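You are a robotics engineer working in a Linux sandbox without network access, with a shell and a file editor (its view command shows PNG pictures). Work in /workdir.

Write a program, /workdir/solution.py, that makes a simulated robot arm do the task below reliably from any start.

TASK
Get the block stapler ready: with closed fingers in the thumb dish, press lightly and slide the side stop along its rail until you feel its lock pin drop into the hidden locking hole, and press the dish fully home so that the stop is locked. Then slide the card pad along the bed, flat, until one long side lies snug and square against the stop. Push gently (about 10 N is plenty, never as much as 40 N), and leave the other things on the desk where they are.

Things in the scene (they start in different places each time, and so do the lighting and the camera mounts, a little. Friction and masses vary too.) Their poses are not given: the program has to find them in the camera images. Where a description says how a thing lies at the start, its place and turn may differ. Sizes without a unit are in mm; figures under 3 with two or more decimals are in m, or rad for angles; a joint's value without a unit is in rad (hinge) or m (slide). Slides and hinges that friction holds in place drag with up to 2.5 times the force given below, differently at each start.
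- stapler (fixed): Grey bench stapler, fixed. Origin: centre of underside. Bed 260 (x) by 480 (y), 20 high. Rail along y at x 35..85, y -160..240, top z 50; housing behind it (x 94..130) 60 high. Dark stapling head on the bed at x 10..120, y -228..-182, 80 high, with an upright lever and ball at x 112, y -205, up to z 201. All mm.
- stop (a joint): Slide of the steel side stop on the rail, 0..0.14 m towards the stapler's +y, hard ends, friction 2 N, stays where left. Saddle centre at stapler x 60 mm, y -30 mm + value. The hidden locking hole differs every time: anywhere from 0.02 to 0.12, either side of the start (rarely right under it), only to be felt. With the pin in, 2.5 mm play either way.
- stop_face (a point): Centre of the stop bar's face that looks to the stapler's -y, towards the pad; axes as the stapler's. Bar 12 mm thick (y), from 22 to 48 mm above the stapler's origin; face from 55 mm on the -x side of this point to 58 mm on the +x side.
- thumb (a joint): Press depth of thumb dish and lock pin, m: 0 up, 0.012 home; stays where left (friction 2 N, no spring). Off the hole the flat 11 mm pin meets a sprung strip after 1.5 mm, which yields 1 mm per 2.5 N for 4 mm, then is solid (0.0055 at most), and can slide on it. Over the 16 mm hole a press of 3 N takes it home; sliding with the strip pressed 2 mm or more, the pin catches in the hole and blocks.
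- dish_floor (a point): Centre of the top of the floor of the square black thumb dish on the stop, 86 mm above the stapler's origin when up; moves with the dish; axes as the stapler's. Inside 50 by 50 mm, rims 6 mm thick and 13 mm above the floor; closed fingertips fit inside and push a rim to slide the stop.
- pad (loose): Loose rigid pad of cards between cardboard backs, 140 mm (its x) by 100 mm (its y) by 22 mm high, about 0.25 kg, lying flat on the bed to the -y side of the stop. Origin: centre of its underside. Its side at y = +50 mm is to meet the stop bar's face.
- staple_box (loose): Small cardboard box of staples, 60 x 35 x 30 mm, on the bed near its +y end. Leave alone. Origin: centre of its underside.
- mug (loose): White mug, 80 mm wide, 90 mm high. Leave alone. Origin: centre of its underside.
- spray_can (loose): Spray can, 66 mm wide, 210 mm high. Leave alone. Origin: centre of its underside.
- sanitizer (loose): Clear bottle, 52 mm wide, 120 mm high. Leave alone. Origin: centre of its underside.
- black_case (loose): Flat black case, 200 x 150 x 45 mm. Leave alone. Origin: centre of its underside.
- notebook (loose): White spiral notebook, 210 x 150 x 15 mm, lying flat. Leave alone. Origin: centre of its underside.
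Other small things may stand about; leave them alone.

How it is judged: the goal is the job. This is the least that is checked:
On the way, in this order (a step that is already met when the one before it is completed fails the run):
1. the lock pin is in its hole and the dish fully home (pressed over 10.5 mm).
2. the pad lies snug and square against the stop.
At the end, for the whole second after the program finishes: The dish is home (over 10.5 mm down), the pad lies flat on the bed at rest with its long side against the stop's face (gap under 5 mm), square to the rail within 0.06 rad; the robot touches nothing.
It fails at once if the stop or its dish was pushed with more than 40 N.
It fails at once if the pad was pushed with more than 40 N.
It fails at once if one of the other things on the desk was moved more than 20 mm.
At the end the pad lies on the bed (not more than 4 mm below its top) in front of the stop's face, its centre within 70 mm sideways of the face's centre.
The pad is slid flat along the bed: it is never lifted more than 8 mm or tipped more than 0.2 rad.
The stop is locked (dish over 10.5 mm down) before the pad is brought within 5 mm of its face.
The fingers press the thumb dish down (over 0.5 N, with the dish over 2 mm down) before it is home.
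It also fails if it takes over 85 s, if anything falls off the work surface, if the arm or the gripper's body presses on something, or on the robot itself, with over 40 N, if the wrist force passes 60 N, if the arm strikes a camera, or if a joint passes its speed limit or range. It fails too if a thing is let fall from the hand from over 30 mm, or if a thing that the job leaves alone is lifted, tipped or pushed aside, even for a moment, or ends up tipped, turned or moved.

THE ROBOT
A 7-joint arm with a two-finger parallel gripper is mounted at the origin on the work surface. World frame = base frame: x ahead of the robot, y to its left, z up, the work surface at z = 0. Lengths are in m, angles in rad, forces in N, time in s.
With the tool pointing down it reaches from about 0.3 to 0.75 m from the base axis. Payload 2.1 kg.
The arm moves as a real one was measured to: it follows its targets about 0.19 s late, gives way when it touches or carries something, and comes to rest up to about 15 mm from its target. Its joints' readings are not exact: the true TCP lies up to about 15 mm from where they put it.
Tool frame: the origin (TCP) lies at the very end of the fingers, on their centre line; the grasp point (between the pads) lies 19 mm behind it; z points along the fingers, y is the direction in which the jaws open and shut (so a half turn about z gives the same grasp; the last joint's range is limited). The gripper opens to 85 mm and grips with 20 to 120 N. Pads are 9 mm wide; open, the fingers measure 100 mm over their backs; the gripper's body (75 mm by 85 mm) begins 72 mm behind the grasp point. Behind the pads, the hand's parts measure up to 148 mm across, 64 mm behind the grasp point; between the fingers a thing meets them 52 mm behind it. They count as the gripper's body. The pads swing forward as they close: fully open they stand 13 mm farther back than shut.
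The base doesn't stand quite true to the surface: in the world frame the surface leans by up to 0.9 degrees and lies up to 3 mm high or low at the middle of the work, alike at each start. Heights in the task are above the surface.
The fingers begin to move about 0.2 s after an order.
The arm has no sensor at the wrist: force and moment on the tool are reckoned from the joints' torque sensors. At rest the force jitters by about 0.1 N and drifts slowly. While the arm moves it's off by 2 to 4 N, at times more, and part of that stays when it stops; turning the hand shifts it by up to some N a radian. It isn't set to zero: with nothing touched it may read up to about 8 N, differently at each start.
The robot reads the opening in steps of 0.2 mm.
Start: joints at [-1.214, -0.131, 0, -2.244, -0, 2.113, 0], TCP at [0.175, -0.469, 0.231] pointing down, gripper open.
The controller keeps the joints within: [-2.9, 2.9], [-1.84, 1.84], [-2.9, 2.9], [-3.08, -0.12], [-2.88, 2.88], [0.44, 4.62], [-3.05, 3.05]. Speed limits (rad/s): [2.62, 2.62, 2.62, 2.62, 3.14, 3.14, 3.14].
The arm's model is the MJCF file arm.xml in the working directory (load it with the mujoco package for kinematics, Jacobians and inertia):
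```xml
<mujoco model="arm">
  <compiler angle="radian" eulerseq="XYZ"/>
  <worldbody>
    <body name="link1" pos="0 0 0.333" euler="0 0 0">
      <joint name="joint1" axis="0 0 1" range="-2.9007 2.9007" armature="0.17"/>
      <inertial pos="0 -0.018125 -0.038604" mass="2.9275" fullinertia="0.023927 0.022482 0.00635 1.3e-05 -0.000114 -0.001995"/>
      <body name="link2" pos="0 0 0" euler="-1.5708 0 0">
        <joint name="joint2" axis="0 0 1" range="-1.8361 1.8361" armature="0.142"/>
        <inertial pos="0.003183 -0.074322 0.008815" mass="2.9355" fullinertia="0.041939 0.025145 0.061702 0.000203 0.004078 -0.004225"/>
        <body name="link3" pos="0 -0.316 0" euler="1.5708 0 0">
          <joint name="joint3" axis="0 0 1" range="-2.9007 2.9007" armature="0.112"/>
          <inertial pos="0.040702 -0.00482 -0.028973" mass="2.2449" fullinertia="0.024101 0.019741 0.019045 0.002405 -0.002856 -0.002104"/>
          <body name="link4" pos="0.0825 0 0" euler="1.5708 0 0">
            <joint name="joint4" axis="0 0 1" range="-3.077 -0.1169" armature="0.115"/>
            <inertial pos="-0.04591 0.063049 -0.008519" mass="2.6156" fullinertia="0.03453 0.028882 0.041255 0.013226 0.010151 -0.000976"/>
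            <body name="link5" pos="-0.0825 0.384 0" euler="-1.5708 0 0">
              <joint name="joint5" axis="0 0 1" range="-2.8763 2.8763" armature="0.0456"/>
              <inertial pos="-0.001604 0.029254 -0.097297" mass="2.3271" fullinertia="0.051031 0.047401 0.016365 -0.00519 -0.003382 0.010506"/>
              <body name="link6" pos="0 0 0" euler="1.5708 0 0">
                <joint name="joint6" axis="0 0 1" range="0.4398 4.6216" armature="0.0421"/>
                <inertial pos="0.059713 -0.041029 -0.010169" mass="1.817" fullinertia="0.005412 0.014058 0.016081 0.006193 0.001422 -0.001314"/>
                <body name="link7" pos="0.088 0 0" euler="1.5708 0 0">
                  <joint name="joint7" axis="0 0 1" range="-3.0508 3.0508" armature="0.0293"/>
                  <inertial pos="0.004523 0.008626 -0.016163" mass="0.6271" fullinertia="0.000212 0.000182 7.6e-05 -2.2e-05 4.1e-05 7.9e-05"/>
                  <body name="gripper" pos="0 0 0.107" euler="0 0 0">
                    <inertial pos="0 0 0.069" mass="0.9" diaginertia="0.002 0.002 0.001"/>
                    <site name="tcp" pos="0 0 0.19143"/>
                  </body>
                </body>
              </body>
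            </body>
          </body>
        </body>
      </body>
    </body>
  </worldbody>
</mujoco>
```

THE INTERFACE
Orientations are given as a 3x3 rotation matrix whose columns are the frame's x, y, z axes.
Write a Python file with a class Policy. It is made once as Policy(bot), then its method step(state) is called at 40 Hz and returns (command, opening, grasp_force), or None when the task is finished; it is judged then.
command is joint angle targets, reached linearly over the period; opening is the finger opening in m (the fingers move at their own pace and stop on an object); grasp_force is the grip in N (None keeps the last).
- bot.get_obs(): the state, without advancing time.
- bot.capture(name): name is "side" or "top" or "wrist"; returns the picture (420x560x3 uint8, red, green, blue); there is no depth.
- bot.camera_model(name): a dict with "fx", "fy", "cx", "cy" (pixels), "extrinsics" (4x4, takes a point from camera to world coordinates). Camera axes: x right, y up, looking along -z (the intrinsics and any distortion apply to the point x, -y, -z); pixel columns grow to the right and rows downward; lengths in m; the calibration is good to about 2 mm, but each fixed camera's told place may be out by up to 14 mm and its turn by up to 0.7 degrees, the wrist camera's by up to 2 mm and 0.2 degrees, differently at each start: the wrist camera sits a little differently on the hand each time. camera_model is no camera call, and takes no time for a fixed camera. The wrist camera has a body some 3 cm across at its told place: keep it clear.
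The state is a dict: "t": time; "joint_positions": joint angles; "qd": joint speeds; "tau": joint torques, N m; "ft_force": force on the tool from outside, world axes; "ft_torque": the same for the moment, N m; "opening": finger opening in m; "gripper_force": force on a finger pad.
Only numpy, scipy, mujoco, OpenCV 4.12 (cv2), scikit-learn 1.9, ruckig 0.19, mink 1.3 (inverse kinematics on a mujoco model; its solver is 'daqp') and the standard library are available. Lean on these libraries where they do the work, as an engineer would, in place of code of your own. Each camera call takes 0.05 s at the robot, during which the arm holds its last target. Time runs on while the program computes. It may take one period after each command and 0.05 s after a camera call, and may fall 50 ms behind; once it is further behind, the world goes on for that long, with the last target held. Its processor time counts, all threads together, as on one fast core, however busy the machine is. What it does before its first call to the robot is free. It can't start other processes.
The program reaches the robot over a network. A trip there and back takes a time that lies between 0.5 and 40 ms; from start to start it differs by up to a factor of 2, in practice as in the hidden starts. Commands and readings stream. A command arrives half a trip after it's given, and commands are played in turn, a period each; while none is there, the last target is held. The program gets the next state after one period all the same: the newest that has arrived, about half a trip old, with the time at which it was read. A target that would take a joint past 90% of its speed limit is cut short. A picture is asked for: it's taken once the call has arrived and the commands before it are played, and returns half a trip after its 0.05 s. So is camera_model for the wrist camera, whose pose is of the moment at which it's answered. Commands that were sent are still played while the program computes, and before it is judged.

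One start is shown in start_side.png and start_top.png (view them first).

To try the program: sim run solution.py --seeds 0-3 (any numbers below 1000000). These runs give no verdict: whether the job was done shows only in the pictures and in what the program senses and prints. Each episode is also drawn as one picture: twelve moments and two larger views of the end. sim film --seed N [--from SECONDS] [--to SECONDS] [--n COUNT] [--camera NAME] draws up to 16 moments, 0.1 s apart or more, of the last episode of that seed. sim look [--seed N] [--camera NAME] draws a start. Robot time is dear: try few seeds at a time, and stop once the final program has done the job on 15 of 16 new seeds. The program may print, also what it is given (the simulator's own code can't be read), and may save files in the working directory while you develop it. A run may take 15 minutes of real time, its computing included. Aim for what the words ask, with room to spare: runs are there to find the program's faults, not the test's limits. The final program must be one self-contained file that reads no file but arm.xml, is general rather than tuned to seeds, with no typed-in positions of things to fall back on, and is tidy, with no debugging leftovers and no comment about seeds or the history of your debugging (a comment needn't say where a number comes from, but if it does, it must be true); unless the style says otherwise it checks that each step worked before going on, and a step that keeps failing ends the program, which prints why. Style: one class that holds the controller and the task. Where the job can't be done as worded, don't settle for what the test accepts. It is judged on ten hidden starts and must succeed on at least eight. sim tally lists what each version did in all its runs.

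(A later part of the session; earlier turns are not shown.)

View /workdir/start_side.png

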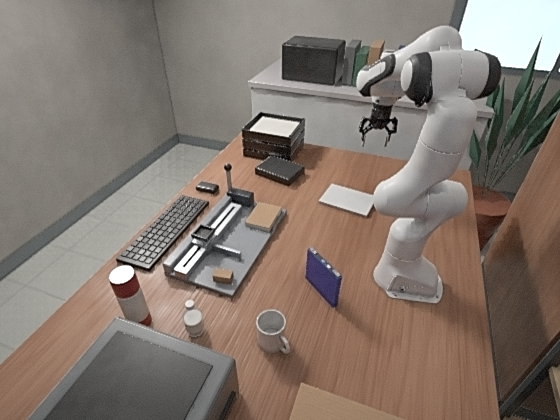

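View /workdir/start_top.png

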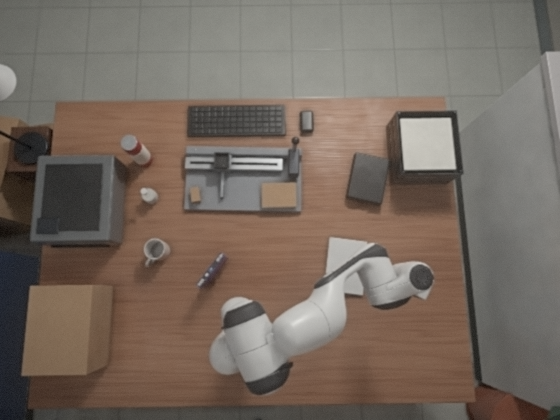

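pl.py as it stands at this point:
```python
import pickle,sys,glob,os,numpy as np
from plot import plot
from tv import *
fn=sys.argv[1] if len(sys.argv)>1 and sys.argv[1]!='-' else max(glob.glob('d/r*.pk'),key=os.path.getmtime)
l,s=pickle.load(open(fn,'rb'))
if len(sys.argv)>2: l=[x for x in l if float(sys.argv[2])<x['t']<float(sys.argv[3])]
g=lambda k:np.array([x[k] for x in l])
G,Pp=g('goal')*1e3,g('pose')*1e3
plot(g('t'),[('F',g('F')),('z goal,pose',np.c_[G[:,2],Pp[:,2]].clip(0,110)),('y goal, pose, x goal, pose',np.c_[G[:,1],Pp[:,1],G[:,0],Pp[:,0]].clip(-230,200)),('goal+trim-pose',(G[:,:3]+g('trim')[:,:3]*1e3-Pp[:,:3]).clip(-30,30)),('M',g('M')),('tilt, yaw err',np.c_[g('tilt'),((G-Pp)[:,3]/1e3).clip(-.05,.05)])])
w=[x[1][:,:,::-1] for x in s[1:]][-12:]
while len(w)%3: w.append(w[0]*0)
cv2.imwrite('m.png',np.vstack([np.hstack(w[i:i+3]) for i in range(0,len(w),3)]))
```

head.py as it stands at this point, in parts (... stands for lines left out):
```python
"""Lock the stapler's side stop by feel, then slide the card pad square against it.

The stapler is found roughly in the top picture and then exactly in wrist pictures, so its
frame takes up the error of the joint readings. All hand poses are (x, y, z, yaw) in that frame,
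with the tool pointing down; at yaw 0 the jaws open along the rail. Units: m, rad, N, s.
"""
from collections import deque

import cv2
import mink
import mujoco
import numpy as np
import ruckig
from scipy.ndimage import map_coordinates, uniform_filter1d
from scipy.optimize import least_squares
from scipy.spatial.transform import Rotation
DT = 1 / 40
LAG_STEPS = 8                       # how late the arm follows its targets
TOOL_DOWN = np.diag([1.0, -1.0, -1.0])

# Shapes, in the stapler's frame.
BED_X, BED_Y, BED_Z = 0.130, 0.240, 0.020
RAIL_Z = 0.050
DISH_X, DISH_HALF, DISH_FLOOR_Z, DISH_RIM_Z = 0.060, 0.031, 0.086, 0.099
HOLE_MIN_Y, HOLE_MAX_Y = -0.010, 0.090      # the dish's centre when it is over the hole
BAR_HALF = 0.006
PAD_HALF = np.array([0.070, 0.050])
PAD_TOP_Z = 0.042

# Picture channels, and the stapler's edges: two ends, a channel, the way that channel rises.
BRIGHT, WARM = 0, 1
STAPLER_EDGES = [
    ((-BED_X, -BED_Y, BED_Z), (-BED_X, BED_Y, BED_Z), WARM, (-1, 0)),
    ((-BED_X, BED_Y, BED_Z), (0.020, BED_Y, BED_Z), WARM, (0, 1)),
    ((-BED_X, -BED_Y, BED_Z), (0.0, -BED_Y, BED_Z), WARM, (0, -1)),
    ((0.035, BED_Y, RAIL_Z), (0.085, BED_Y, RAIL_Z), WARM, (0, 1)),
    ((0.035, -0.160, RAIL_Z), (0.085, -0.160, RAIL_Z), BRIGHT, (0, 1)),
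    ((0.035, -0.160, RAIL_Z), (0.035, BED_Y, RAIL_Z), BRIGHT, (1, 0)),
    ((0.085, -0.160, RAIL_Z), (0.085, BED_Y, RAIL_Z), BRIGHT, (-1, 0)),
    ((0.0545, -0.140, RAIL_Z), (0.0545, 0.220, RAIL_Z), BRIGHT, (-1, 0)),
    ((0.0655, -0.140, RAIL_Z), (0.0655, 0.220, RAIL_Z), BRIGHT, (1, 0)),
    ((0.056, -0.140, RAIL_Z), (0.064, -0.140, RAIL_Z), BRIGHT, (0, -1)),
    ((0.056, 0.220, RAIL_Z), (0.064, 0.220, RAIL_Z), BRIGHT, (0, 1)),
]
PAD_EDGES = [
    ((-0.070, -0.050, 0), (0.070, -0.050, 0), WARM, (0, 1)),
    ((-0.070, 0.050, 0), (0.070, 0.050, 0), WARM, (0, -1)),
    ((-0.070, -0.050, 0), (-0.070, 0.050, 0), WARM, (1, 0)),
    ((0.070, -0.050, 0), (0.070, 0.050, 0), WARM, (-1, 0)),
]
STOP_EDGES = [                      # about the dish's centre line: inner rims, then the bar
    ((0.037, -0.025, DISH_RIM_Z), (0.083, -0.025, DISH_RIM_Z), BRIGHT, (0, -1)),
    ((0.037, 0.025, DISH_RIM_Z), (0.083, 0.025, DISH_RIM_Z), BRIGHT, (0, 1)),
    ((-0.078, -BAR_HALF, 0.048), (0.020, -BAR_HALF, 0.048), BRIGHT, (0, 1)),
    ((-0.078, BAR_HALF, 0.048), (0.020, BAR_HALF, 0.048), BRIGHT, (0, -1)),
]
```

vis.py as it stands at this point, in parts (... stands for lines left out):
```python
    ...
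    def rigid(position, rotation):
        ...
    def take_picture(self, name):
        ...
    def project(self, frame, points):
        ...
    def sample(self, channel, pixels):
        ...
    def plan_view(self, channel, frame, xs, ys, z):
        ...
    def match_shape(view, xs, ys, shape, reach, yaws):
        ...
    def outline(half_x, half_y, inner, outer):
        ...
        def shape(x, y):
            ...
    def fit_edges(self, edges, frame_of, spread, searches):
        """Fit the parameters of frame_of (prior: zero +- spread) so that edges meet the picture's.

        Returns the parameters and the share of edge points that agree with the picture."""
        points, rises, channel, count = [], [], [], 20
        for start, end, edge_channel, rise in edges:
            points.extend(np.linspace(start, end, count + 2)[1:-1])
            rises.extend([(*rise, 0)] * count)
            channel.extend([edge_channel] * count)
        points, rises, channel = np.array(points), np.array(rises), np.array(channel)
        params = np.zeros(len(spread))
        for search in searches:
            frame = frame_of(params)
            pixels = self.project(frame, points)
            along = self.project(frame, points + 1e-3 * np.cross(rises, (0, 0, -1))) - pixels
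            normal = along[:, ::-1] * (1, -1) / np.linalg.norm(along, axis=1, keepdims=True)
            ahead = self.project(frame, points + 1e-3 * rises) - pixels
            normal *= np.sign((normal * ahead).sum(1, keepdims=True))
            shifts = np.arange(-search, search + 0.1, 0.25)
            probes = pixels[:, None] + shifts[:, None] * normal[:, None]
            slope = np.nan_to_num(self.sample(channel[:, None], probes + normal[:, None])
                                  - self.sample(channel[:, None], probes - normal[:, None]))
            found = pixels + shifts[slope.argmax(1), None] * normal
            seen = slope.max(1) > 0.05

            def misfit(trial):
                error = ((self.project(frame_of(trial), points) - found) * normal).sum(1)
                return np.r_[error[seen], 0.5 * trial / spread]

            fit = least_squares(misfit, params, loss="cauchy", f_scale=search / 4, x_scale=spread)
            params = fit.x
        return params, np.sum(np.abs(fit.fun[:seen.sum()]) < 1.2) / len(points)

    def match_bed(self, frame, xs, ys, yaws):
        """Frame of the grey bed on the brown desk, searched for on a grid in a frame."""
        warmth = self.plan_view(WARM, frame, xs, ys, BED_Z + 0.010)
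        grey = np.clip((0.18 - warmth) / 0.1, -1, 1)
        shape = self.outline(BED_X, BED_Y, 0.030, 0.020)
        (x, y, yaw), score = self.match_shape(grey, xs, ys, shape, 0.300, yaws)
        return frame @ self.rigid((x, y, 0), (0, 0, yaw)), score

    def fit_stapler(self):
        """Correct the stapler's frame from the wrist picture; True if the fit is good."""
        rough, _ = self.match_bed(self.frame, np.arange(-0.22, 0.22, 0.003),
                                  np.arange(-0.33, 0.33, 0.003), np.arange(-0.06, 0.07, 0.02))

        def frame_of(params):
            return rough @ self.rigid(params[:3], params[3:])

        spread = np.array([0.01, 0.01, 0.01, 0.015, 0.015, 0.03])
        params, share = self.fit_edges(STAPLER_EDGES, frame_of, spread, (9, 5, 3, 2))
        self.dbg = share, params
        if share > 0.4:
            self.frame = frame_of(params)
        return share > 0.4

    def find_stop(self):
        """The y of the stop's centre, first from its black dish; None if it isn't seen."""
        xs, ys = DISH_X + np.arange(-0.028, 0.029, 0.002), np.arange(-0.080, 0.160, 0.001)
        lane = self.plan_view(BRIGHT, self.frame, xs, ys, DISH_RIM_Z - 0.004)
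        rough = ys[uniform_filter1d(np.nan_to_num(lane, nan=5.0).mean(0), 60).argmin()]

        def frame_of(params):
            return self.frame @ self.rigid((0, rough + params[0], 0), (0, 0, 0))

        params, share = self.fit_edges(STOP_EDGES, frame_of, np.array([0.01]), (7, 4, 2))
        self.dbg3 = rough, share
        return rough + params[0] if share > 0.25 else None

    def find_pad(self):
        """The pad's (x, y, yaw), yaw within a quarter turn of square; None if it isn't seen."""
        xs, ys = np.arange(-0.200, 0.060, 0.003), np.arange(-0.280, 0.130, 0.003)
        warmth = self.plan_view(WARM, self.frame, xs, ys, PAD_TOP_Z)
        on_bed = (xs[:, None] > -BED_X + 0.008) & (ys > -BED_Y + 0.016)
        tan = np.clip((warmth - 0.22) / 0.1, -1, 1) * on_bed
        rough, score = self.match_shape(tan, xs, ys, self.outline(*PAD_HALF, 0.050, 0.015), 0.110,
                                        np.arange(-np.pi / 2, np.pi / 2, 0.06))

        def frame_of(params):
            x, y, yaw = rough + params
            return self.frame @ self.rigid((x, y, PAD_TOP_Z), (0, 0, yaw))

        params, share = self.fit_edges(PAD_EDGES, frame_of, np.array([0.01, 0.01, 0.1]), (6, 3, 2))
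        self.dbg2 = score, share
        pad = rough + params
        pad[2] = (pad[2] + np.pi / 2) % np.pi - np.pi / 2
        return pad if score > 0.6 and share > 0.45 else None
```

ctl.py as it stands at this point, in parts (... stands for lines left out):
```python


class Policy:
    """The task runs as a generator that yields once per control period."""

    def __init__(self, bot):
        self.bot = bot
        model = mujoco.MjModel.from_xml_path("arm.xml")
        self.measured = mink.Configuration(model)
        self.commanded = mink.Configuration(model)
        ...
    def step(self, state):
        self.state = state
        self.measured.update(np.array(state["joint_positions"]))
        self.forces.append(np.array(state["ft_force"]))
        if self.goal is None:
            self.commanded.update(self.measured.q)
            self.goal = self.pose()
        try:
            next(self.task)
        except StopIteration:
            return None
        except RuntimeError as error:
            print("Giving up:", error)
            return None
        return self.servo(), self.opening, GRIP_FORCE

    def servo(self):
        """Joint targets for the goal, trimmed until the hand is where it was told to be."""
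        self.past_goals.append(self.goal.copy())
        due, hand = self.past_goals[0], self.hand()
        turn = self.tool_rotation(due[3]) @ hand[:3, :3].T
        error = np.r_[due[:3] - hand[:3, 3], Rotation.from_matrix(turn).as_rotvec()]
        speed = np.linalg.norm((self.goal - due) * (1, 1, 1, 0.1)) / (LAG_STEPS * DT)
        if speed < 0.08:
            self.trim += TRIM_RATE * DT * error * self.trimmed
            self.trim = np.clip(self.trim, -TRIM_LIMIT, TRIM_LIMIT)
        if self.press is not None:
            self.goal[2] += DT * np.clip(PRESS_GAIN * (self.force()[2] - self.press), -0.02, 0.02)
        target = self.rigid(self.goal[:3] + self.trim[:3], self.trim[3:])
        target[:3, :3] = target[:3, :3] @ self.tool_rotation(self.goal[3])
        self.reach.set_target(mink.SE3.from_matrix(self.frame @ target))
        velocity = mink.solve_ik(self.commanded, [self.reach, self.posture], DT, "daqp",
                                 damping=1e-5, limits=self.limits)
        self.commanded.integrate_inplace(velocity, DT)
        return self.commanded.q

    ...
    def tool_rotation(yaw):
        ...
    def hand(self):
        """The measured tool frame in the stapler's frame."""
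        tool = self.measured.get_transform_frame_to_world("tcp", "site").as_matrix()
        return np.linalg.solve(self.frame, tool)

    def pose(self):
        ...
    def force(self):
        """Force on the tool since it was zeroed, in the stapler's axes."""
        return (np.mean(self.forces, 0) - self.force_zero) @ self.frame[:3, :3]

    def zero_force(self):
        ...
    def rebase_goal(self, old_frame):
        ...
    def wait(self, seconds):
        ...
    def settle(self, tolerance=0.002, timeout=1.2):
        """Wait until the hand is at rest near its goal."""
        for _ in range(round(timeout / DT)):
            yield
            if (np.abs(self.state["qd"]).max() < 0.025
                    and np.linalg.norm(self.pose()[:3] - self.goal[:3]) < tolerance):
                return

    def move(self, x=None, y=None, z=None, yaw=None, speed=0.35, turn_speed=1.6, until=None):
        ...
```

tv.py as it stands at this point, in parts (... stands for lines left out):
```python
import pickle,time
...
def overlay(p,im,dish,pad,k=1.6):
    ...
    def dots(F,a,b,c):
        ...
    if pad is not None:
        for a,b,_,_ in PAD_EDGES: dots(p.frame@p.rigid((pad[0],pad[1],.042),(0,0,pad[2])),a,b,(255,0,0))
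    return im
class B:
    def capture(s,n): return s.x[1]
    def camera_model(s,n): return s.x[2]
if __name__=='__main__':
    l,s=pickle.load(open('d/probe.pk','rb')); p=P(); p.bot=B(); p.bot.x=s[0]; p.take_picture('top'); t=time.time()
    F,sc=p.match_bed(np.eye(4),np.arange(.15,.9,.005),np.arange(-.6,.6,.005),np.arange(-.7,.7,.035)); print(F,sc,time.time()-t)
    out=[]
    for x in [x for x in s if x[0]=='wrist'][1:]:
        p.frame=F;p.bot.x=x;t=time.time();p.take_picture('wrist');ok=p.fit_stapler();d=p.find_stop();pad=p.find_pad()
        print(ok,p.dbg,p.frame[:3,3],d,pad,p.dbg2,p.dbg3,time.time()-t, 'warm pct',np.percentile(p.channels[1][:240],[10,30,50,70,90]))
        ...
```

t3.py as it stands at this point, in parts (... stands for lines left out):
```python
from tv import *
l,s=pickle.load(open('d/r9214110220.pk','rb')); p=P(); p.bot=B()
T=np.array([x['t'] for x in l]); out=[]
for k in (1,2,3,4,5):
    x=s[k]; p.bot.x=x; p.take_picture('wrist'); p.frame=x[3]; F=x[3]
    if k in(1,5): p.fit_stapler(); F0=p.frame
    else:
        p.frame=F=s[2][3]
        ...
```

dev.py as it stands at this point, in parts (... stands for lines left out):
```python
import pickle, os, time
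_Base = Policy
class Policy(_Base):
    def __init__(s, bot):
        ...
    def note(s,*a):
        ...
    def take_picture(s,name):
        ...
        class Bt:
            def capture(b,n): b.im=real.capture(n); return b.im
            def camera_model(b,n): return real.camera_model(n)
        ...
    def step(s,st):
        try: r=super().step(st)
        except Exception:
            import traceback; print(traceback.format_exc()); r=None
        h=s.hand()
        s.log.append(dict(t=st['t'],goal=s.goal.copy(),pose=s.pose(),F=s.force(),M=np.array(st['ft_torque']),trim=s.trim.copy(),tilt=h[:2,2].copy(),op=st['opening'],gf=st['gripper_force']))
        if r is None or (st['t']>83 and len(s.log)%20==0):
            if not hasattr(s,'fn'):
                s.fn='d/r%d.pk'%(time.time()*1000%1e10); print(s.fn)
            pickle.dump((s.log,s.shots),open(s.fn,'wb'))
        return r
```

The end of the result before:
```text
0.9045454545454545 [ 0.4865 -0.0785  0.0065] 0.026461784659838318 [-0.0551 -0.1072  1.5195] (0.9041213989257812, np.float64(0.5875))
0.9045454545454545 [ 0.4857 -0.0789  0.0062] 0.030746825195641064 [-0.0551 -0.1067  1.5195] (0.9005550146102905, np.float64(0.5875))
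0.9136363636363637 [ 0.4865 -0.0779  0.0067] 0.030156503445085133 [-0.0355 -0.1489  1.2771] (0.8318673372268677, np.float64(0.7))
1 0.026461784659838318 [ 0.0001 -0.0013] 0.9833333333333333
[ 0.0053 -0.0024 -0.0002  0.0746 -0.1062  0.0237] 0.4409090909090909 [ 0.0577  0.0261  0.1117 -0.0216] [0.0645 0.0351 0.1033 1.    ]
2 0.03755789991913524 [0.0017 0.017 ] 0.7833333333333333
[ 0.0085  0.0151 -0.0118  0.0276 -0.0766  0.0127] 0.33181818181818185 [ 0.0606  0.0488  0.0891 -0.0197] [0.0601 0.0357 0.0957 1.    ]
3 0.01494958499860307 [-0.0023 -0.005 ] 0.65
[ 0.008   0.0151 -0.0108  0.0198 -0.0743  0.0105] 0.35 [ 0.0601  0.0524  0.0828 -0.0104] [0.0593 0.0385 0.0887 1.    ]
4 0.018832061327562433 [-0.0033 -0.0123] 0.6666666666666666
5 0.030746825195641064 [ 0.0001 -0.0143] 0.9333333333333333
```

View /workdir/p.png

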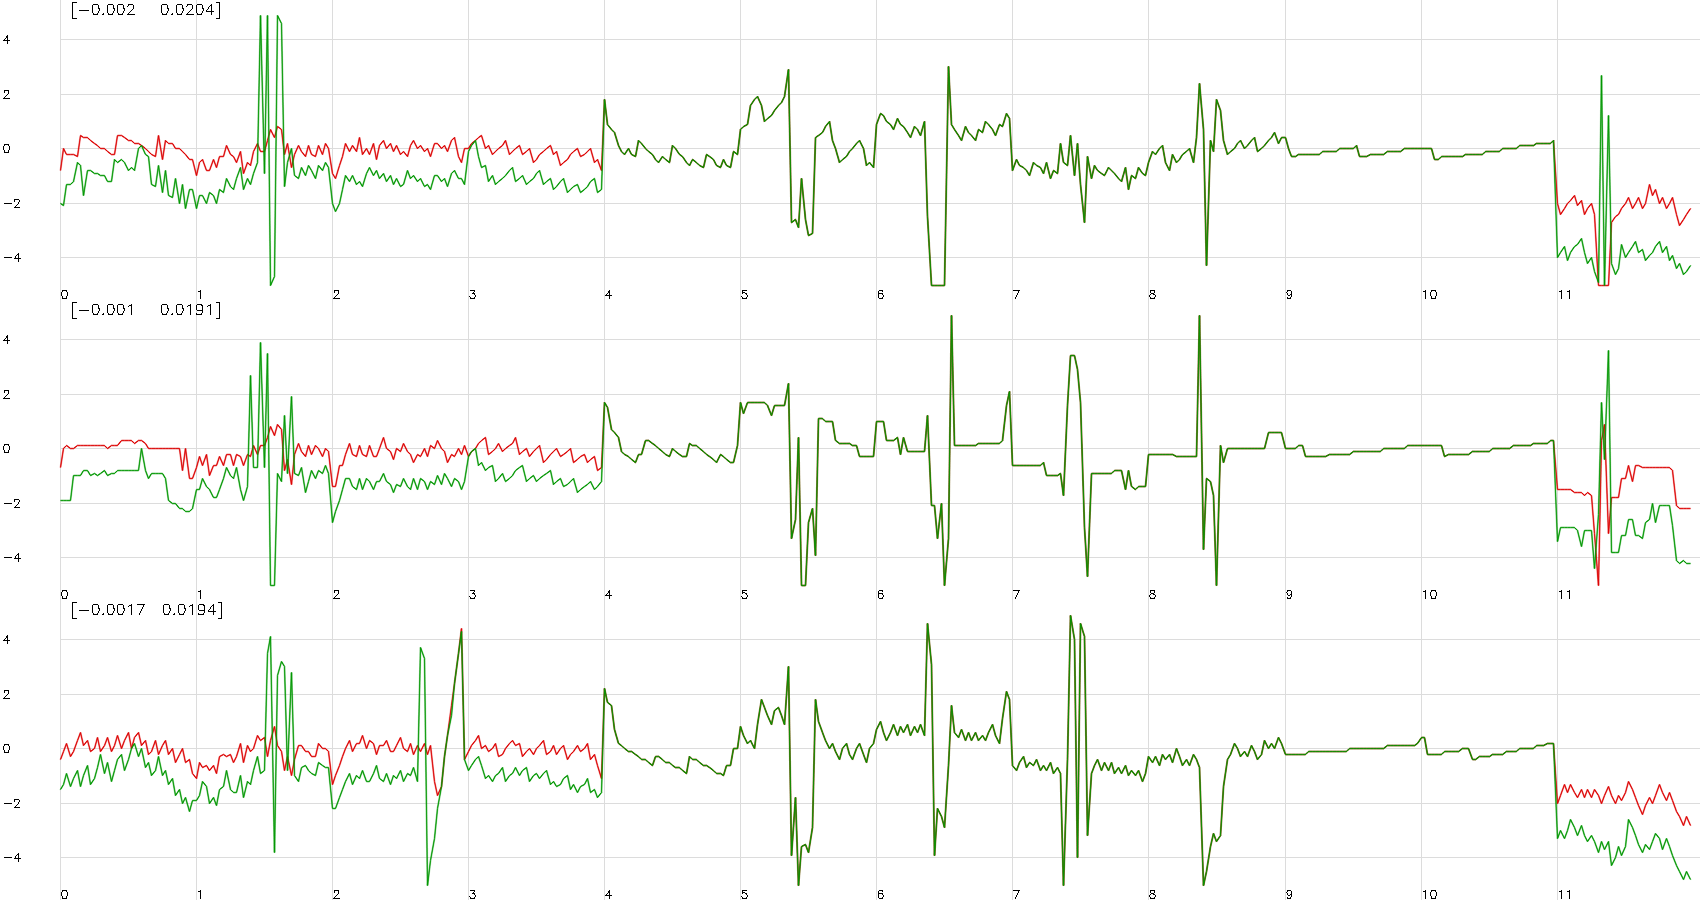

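```bash
cd /workdir; python - <<'E'
h=open('head.py').read()
h=h.replace("""All hand poses are (x, y, z, yaw) in that frame,
with the tool pointing down; at yaw 0 the jaws open along the rail. Units: m, rad, N, s.""","""Hand poses are (x, y, z, yaw, roll) in that frame;
at yaw 0 and roll 0 the tool points down and the jaws open along the rail. Units: m, rad, N, s.""")
h=h.replace("""DISH_X, DISH_HALF, DISH_FLOOR_Z, DISH_RIM_Z = 0.060, 0.031, 0.086, 0.099
HOLE_MIN_Y, HOLE_MAX_Y = -0.010, 0.090      # the dish's centre when it is over the hole
""","""DISH_X, DISH_FLOOR_Z, DISH_RIM_Z = 0.060, 0.086, 0.099
DISH_SLACK = 0.0175                 # closed fingertips can slip this far from its centre
HOLE_MIN_Y, HOLE_MAX_Y = -0.010, 0.090      # the stop's centre when it is over the hole
""")
h=h.replace("""STOP_EDGES = [                      # about the dish's centre line: inner rims, then the bar
""","""DISH_EDGES = [                      # inside of the rims; y from the stop's centre
    ((0.035, -0.023, DISH_RIM_Z), (0.035, 0.023, DISH_RIM_Z), BRIGHT, (-1, 0)),
    ((0.085, -0.023, DISH_RIM_Z), (0.085, 0.023, DISH_RIM_Z), BRIGHT, (1, 0)),
""").replace("""BRIGHT, (0, 1)),
    ((-0.078, -BAR""","""BRIGHT, (0, 1)),
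]
BAR_EDGES = [
    ((-0.078, -BAR""")
open('head.py','w').write(h)
v=open('vis.py').read()
a=v.index('    def find_stop'); b=v.index('    def find_pad')
v=v[:a]+'''    def find_stop(self):
        """The y of the stop's centre and the depth of its dish; None if they aren't seen."""
        xs, ys = DISH_X + np.arange(-0.028, 0.029, 0.002), np.arange(-0.080, 0.160, 0.001)
        lane = self.plan_view(BRIGHT, self.frame, xs, ys, DISH_RIM_Z - 0.004)
        darkest = ys[uniform_filter1d(np.nan_to_num(lane, nan=5.0).mean(0), 60).argmin()]

        def along_rail(params):
            return self.frame @ self.rigid((0, darkest + params[0], 0), (0, 0, 0))

        (shift,), share = self.fit_edges(DISH_EDGES[2:] + BAR_EDGES, along_rail, [0.01], (7, 4, 2))

        def pressed(params):
            return along_rail([shift + params[0]]) @ self.rigid((0, 0, -params[1]), (0, 0, 0))

        (_, depth), s2 = self.fit_edges(DISH_EDGES, pressed, [0.003, 0.03], (4, 2))
        self.dbg3 = darkest, share, s2
        return (darkest + shift, depth) if share > 0.25 else None

'''+v[b:]
v=v.replace("        params = np.zeros(len(spread))\n","        params, spread = np.zeros(len(spread)), np.array(spread)\n")
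v=v.replace("spread = np.array([0.01, 0.01, 0.01, 0.015, 0.015, 0.03])","spread = [0.01, 0.01, 0.01, 0.015, 0.015, 0.03]").replace("np.array([0.01, 0.01, 0.1])","[0.01, 0.01, 0.1]")
v=v.replace("""        if share > 0.4:
            self.frame = frame_of(params)
        return share > 0.4""","""        return frame_of(params) if share > 0.5 else None""").replace('''"""Correct the stapler's frame from the wrist picture; True if the fit is good."""''','''"""The stapler's frame from the wrist picture; None if its edges don't fit."""''').replace("def fit_stapler","def find_stapler")
open('vis.py','w').write(v)
E
cat > const.py <<'E'

# Control.
GRIP_FORCE = 60.0
TRIM_RATE = 2.5                     # 1/s
TRIM_LIMIT = np.array([0.025, 0.025, 0.025, 0.12, 0.12, 0.12])
TRIM_DEADBAND = np.array([0.0007, 0.0007, 0.0007, 0.003, 0.003, 0.003])
PRESS_GAIN = 0.0025                 # m/s per N of force error
SLOW = 0.06                         # moves up to this speed are trimmed on the way
TURN_RADIUS = 0.15                  # path length that a radian of turn counts for

# Task.
LOOK_POSE = dict(x=0.035, y=0.0, z=0.30, yaw=0.0, roll=0.0)
CLEAR_Z = 0.125                     # fingertips clear the dish and the stapling head
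SLIDE_PRESS, HOME_PRESS, BLOCK_FORCE = 10.0, 13.0, 14.0
PIN_DROP = 0.0035                   # sinking this far below the strip means the pin is in
PAD_PRESS, PAD_PUSH = 10.0, 9.0
PAD_LANE_X = -0.054                 # here the pad is on the bed and passes the saddle
PAD_TURN_SPOT = np.array([-0.060, -0.115])  # clear of the rail, the head and the stop
PUSH_OPENING = 0.040
LAST_START = 70.0                   # no new stroke is begun after this time
E
cat > ctl.py <<'E'


class Policy:
    """The task runs as a generator that yields once per control period."""

    def __init__(self, bot):
        self.bot = bot
        model = mujoco.MjModel.from_xml_path("arm.xml")
        self.measured = mink.Configuration(model)
        self.commanded = mink.Configuration(model)
        self.reach = mink.FrameTask("tcp", "site", position_cost=1.0, orientation_cost=0.5)
        self.posture = mink.PostureTask(model, cost=[0, 0, 0.02, 0, 0, 0, 0])
        self.posture.set_target(np.zeros(model.nq))
        self.limits = [mink.ConfigurationLimit(model),
                       mink.VelocityLimit(model, {f"joint{i}": 2.0 for i in range(1, 8)})]
        self.state = None
        self.goal = None                # where the hand should be
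        self.past_goals = deque(maxlen=LAG_STEPS)
        self.trim = np.zeros(6)         # added to the goal against sag and joint friction
        self.trimmed = np.ones(6)       # 0 on the axes that are left to give way
        self.trim_pause = 0             # periods until a fast move has died down
        self.press = None               # downward force to hold in place of a height
        self.forces = deque(maxlen=4)
        self.force_zero = np.zeros(3)
        self.opening = 0.0
        self.camera = self.channels = None
        self.frame = np.eye(4)          # the stapler, in the world of the joint readings
        self.stop_y = self.dish_depth = self.pad = None
        self.task = self.run()

    # ------------------------------------------------------------------ controller

    def step(self, state):
        self.state = state
        self.measured.update(np.array(state["joint_positions"]))
        self.forces.append(np.array(state["ft_force"]))
        if self.goal is None:
            self.commanded.update(self.measured.q)
            hand = self.hand()
            self.goal = np.r_[hand[:3, 3], np.arctan2(hand[1, 0], hand[0, 0]), 0.0]
        try:
            next(self.task)
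        except StopIteration:
            return None
        except RuntimeError as error:
            print("Giving up:", error)
            return None
        return self.servo(), self.opening, GRIP_FORCE

    def servo(self):
        """Joint targets for the goal, trimmed until the hand is where it was told to be."""
        if self.press is not None:
            self.goal[2] += DT * np.clip(PRESS_GAIN * (self.force()[2] - self.press), -0.025, 0.025)
        self.past_goals.append(self.goal.copy())
        if self.trim_pause:
            self.trim_pause -= 1
            self.trim *= 1 - 0.1 * self.trimmed
        else:
            due, hand = self.past_goals[0], self.hand()
            turn = Rotation.from_matrix(self.tool_rotation(due) @ hand[:3, :3].T)
            error = np.r_[due[:3] - hand[:3, 3], turn.as_rotvec()]
            error -= np.clip(error, -TRIM_DEADBAND, TRIM_DEADBAND)
            self.trim += TRIM_RATE * DT * error * self.trimmed
            self.trim = np.clip(self.trim, -TRIM_LIMIT, TRIM_LIMIT)
        target = self.rigid(self.goal[:3] + self.trim[:3], self.trim[3:])
        target[:3, :3] = target[:3, :3] @ self.tool_rotation(self.goal)
        self.reach.set_target(mink.SE3.from_matrix(self.frame @ target))
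        velocity = mink.solve_ik(self.commanded, [self.reach, self.posture], DT, "daqp",
                                 damping=1e-5, limits=self.limits)
        self.commanded.integrate_inplace(velocity, DT)
        return self.commanded.q

    @staticmethod
    def tool_rotation(pose):
        """Positive roll lowers the finger on the tool's +y side."""
        return Rotation.from_euler("ZX", (pose[3], np.pi + pose[4])).as_matrix()

    def hand(self):
        """The measured tool frame in the stapler's frame."""
        tool = self.measured.get_transform_frame_to_world("tcp", "site").as_matrix()
        return np.linalg.solve(self.frame, tool)

    def tip(self):
        return self.hand()[:3, 3]

    def force(self):
        """Force on the tool since it was zeroed, in the stapler's axes."""
        return (np.mean(self.forces, 0) - self.force_zero) @ self.frame[:3, :3]

    def set_frame(self, frame):
        """Take a new stapler frame, leaving the hand where it is."""
        change = np.linalg.solve(frame, self.frame)
        self.goal[:3] = change[:3, :3] @ self.goal[:3] + change[:3, 3]
        self.goal[3] += np.arctan2(change[1, 0], change[0, 0])
        self.past_goals.clear()
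        self.frame = frame

    def wait(self, seconds, until=lambda: False):
        """True if until() ended the wait."""
        for _ in range(round(seconds / DT)):
            yield
            if until():
                return True
        return False

    def settle(self, tolerance=0.003):
        """Wait until the hand is at rest near its goal."""
        yield from self.wait(0.2)
        yield from self.wait(1.3, lambda: np.abs(self.state["qd"]).max() < 0.03
                             and np.linalg.norm(self.tip() - self.goal[:3]) < tolerance)

    def follow(self, axes, path, length, speed, until=lambda: False):
        """Lead the goal's axes along path(0..1); True if until() cut that short."""
        length = max(length, 1e-4)
        plan, point = ruckig.InputParameter(1), ruckig.OutputParameter(1)
        plan.current_position, plan.target_position = [0.0], [length]
        plan.max_velocity, plan.max_acceleration, plan.max_jerk = [speed], [0.9], [6.0]
        planner, result = ruckig.Ruckig(1, DT), ruckig.Result.Working
        while result == ruckig.Result.Working:
            result = planner.update(plan, point)
            point.pass_to_input(plan)
            self.goal[axes] = path(point.new_position[0] / length)
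            if speed > SLOW:
                self.trim_pause = LAG_STEPS + 2
            yield
            if until():
                return True
        return False

    def move(self, x=None, y=None, z=None, yaw=None, roll=None, speed=0.3, until=lambda: False):
        """Move the given axes in a straight line; True if until() cut that short."""
        wanted = np.array([x, y, z, yaw, roll], float)
        axes = ~np.isnan(wanted)
        start, span = self.goal[axes], (wanted - self.goal)[axes]
        length = np.linalg.norm(span * np.array([1, 1, 1, TURN_RADIUS, TURN_RADIUS])[axes])
        return (yield from self.follow(axes, lambda u: start + u * span, length, speed, until))

    def touch_down(self, force):
        """Sink until something bears the fingers, and go on pressing it with this force."""
        self.force_zero = np.mean(self.forces, 0)
        self.trimmed[2] = 0
        self.press = force
        if not (yield from self.wait(4.0, lambda: self.force()[2] > 0.8 * force)):
            raise RuntimeError("the fingers met nothing on the way down")

    def lift_off(self):
        """Stop pressing and rise straight up."""
        self.press = None
        self.trimmed[2] = 1
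        yield from self.move(z=CLEAR_Z, speed=0.15)
        self.trimmed[:] = 1

E
cat > task.py <<'E'
    # ------------------------------------------------------------------ task

    def run(self):
        self.take_picture("top")
        frame, score = self.match_bed(np.eye(4), np.arange(0.15, 0.95, 0.005),
                                      np.arange(-0.65, 0.65, 0.005), np.arange(-0.8, 0.8, 0.035))
        if score < 0.4:
            raise RuntimeError("the stapler is not in the top picture")
        self.set_frame(frame)
        yield from self.move(z=LOOK_POSE["z"])
        yield from self.look()
        yield from self.lock_stop()
        yield from self.seat_pad()
        print("Done: the stop is locked and the pad lies against it.")

    def look(self):
        """Measure the stapler, the stop and the pad from above."""
        for shift in (0.0, 0.03, -0.03):
            yield from self.move(**{**LOOK_POSE, "y": shift})
            yield from self.settle(0.010)
            self.take_picture("wrist")
            frame = self.find_stapler()
            if frame is None:
                continue
            self.set_frame(frame)
            stop, self.pad = self.find_stop(), self.find_pad()
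            self.note('look',self.dbg[0],self.frame[:3,3],self.frame[:2,2],'stop',np.array(stop),np.array(self.dbg3),'pad',self.pad,np.array(self.dbg2))
            if stop is not None and self.pad is not None:
                self.stop_y, self.dish_depth = stop
                return
        raise RuntimeError("the stapler, its stop and the pad can't all be made out")

    def pad_front(self):
        """The y of the pad's corner nearest to the stop."""
        return self.pad[1] + PAD_HALF @ np.abs([np.sin(self.pad[2]), np.cos(self.pad[2])])

    def lock_stop(self):
        """Search the rail for the hole, away from the pad first; move the pad only if need be."""
        depth_when_up = self.dish_depth
        far, near = HOLE_MAX_Y + DISH_SLACK, HOLE_MIN_Y - DISH_SLACK
        for attempt in range(3):
            pad_limit = self.pad_front() + 0.009 + BAR_HALF + DISH_SLACK
            ends = [far, max(near, pad_limit)]
            felt = yield from self.search_hole(ends if attempt == 0 else ends[::-1])
            yield from self.look()
            self.note('felt',felt,'depth',self.dish_depth - depth_when_up)
            if self.dish_depth - depth_when_up > (0.004 if felt else 0.009):
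                return
            if pad_limit > near:
                yield from self.turn_pad()
                yield from self.look()
        raise RuntimeError("the lock pin found no hole")

    def search_hole(self, ends):
        """Slide the pressed dish to each end in turn until the pin is in; True if that is felt."""
        self.opening = 0.0
        yield from self.move(DISH_X, self.stop_y, DISH_RIM_Z + 0.012)
        yield from self.settle()
        yield from self.touch_down(SLIDE_PRESS)
        yield from self.wait(0.5)
        self.trimmed[1] = 0
        self.note('in dish',self.tip(),self.force())
        heights = deque([self.tip()[2]], maxlen=round(2.5 / DT))
        blocks, felt = [], False

        def dropped():
            heights.append(self.tip()[2])
            return np.median(heights) - heights[-1] > PIN_DROP

        for end in ends:
            way = np.sign(end - self.tip()[1])
            self.press = SLIDE_PRESS
            # The hand trails its goal, so the goal runs past the end until the hand gets there.
            yield from self.move(y=end + way * 0.045, speed=0.022, until=lambda: (
                dropped() or -way * self.force()[1] > BLOCK_FORCE
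                or way * (self.tip()[1] - end) > -0.003))
            strip_z, blocked = np.median(heights), -way * self.force()[1] > BLOCK_FORCE
            self.note('swept',self.tip(),self.force(),strip_z)
            # Easing back frees the pin from the hole's wall and the fingers from the rim.
            yield from self.move(y=self.tip()[1] - self.trim[1] - way * 0.006, speed=0.12)
            if blocked or strip_z - self.tip()[2] > PIN_DROP / 2:
                self.press = HOME_PRESS
                yield from self.wait(1.5)
                if blocked:
                    blocks.append(self.tip()[1])
                self.note('pressed',self.tip(),self.force(),strip_z)
                caught_both_ways = len(blocks) == 2 and np.ptp(blocks) < 3 * DISH_SLACK
                felt = strip_z - self.tip()[2] > PIN_DROP or caught_both_ways
                if felt:
                    break
        yield from self.lift_off()
        return felt

    def seat_pad(self):
        """Turn the pad if it lies askew, then push it home, until the picture shows it snug."""
        for _ in range(5):
            x, y, yaw = self.pad
            gap = self.stop_y - BAR_HALF - (y + PAD_HALF[1])
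            self.note('gap',gap,'yaw',yaw)
            if gap < 0.0025 and abs(yaw) < 0.025:
                return
            if self.state["t"] > LAST_START:
                break
            pushable = (abs(yaw) < 0.3 and y > -0.170 and abs(x - PAD_LANE_X) < 0.010 + 0.15 * gap)
            yield from self.push_pad() if pushable else self.turn_pad()
            yield from self.look()
        raise RuntimeError("the pad won't lie snug against the stop")

    @staticmethod
    def on_pad(pad, point):
        """The stapler-frame (x, y) of a point given in the pad's frame."""
        cos, sin = np.cos(pad[2]), np.sin(pad[2])
        return pad[:2] + np.array([[cos, -sin], [sin, cos]]) @ point

    def turn_pad(self):
        """Slide the pad to the free part of the bed and turn it square there.

        The open hand is rolled a little: the upper fingertip presses on the pad as a pivot, and
        the lower one pushes round the end of the pad that will face away from the rail."""
        start = self.pad.copy()
        if start[2] < -1.2:
            start[2] += np.pi
        side = 1 if start[2] > 0 else -1
        pivot = np.array([-0.015, -0.032 * side])
        self.opening = 0.085

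        def hand_pose(pad, clearance):
            reach_x = -PAD_HALF[0] - clearance - pivot[0]
            span = np.array([reach_x, side * np.sqrt(self.opening ** 2 - reach_x ** 2)])
            heading = np.arctan2(-span[1], -span[0]) - np.pi / 2
            return np.r_[self.on_pad(pad, pivot + span / 2), pad[2] + heading]

        x, y, yaw = hand_pose(start, 0.015)
        yield from self.move(x, y, CLEAR_Z, yaw, 0.12)
        yield from self.move(z=PAD_TOP_Z)
        yield from self.settle()
        yield from self.touch_down(PAD_PRESS)
        self.note('on pad',self.tip(),self.force()); self.take_picture('wrist')
        x, y, yaw = hand_pose(np.r_[PAD_TURN_SPOT, start[2]], 0.003)
        yield from self.move(x, y, yaw=yaw, speed=0.04)
        yield from self.follow([0, 1, 3],
                               lambda u: hand_pose(np.r_[PAD_TURN_SPOT, (1 - u) * start[2]], 0.003),
                               abs(start[2]) * TURN_RADIUS, SLOW)
        yield from self.wait(0.4)
        self.note('turned',self.tip(),self.force()); self.take_picture('wrist')
        x, y, yaw = hand_pose(np.r_[PAD_TURN_SPOT, 0.0], 0.008)
        yield from self.move(x, y, yaw=yaw, speed=SLOW)
        yield from self.lift_off()

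    def push_pad(self):
        """Push the pad's back with two fingertips, into its lane and up against the stop."""
        self.opening = PUSH_OPENING
        square = -np.pi / 2
        x, y = self.on_pad(self.pad, (0, -PAD_HALF[1] - 0.018))
        x = min(x, PAD_LANE_X)          # keeps the knuckles off the stapling head
        yield from self.move(x, y, CLEAR_Z, square + self.pad[2])
        yield from self.move(z=PAD_TOP_Z - 0.002)
        yield from self.settle()
        yield from self.touch_down(6.0)
        bed_z = self.tip()[2]
        self.note('on bed',self.tip(),self.force())
        if bed_z > (BED_Z + PAD_TOP_Z) / 2:
            yield from self.lift_off()
            return
        self.press = None
        self.trimmed[2] = 1
        yield from self.move(z=bed_z + 0.007, speed=0.1)
        yield from self.settle()
        self.force_zero = np.mean(self.forces, 0)
        self.take_picture('wrist')

        def resisted():
            return self.force()[1] < -PAD_PUSH

        home_y = self.stop_y - BAR_HALF - 2 * PAD_HALF[1] - 0.005
        lane_x = x + PAD_LANE_X - self.on_pad(self.pad, (0, 0))[0] - 0.068 * np.sin(self.pad[2])
        if y < home_y - 0.045:
            yield from self.move(lane_x, home_y - 0.030, yaw=square, speed=0.05, until=resisted)
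        self.trimmed[1] = 0
        yield from self.move(y=home_y + 0.045, yaw=square, speed=0.025, until=resisted)
        yield from self.wait(0.4)
        self.note('pushed',self.tip(),self.force(),home_y); self.take_picture('wrist')
        yield from self.move(y=self.tip()[1] - self.trim[1] - 0.020, speed=0.12)
        yield from self.wait(0.2)
        yield from self.lift_off()

E
sed -i "s/pose=s.pose()/pose=np.r_[h[:3,3],np.arctan2(h[1,0],h[0,0]),0]/" dev.py
sed -i '/^TOOL_DOWN/d' head.py
cat > b.sh <<'E'
cat head.py const.py ctl.py task.py vis.py dev.py > e2.py
E
sh b.sh; python - <<'E'
exec(open('tv.py').read().split("if __name__")[0])
l,s=pickle.load(open('d/r9214110220.pk','rb')); p=P(); p.bot=B()
for k in (1,5,8):
    x=s[k]; p.bot.x=x; p.take_picture('wrist'); p.frame=x[3]; p.frame=p.find_stapler(); print(p.find_stop(),p.dbg3)
    if k==1: print([ (z,p.project(p.frame,np.array([[.01,-.228,z],[.01,-.182,z]])).round()) for z in (.08,.1)])
E
sim run e2.py --seeds 7; python pl.py
```

View /workdir/p.png

View /workdir/m.png

```text
(np.float64(0.026461784659838318), np.float64(-0.0006681362077438818)) (np.float64(0.02400000000000009), np.float64(1.0), np.float64(0.875))
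[(0.08, array([[ 58., 167.],
       [100., 166.]])), (0.1, array([[ 47., 170.],
       [ 91., 169.]]))]
(np.float64(0.030746825195641064), np.float64(0.011961919605694734)) (np.float64(0.028000000000000094), np.float64(0.7625), np.float64(0.925))
(np.float64(0.030156503445085133), np.float64(0.011702342150650838)) (np.float64(0.027000000000000093), np.float64(0.675), np.float64(1.0))
seed 7: ran (50.77 s, 0.47 s of it while the program computed)
  peaks (forces smoothed over 0.04 s; joint_speed as a share of its limit): {'wrist_N': 17.13, 'joint_speed': 0.54}
  printed:
    4.2 look 0.8864 [0.5457 0.1326 0.0097] [0.0013 0.009 ] stop [0.0993 0.0003] [0.1    0.9125 1.    ] pad [-0.0523 -0.1077  1.403 ] [0.9254 0.7375]
    9.5 in dish [0.0619 0.1001 0.0825] [-1.6034 -2.0865  9.4956]
    10.4 swept [0.0617 0.1046 0.0824] [ 1.5386 -5.0638  7.8737] 0.0823
    12.9 swept [0.0607 0.0743 0.0768] [2.2626 3.6062 2.7908] 0.0811
    14.9 pressed [0.0601 0.0705 0.074 ] [-0.2787 -3.8665 12.3846] 0.0811
    17.1 look 0.9318 [0.5459 0.1324 0.0081] [0.0017 0.0084] stop [0.0787 0.0116] [0.077  0.7125 1.    ] pad [-0.0526 -0.1078  1.4049] [0.9248 0.7375]
    17.1 felt True depth 0.0114
    17.1 gap 0.1305 yaw 1.4049
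    22.4 on pad [-0.0521 -0.1575  0.0212] [-3.2122 -0.7665  8.1532]
    27.7 turned [-0.1081 -0.115   0.0216] [-1.8654 -2.3017 11.3068]
    32.2 look 0.9 [0.5467 0.1325 0.0081] [0.0041 0.0068] stop [0.0785 0.0145] [0.078  0.675  0.9875] pad [-0.0529 -0.119   0.1444] [0.8501 0.6   ]
    32.2 gap 0.1415 yaw 0.1444
    37.9 on bed [-0.0533 -0.1868  0.0163] [-2.4457  0.9256  5.4153]
    44.7 pushed [-0.0625 -0.0249  0.0254] [ -0.8769 -11.0669   7.9842] -0.0325
    49.2 look 0.9 [0.5466 0.1327 0.0084] [0.0022 0.0106] stop [0.078  0.0123] [0.077 0.625 1.   ] pad [-0.0542  0.0217 -0.0068] [0.8507 0.5   ]
    49.2 gap 0.0003 yaw -0.0068
    Done: the stop is locked and the pad lies against it.
    d/r9214427736.pk
seed 7 drawn, picture: /workdir/pics/film_3_7.png
1 run
```

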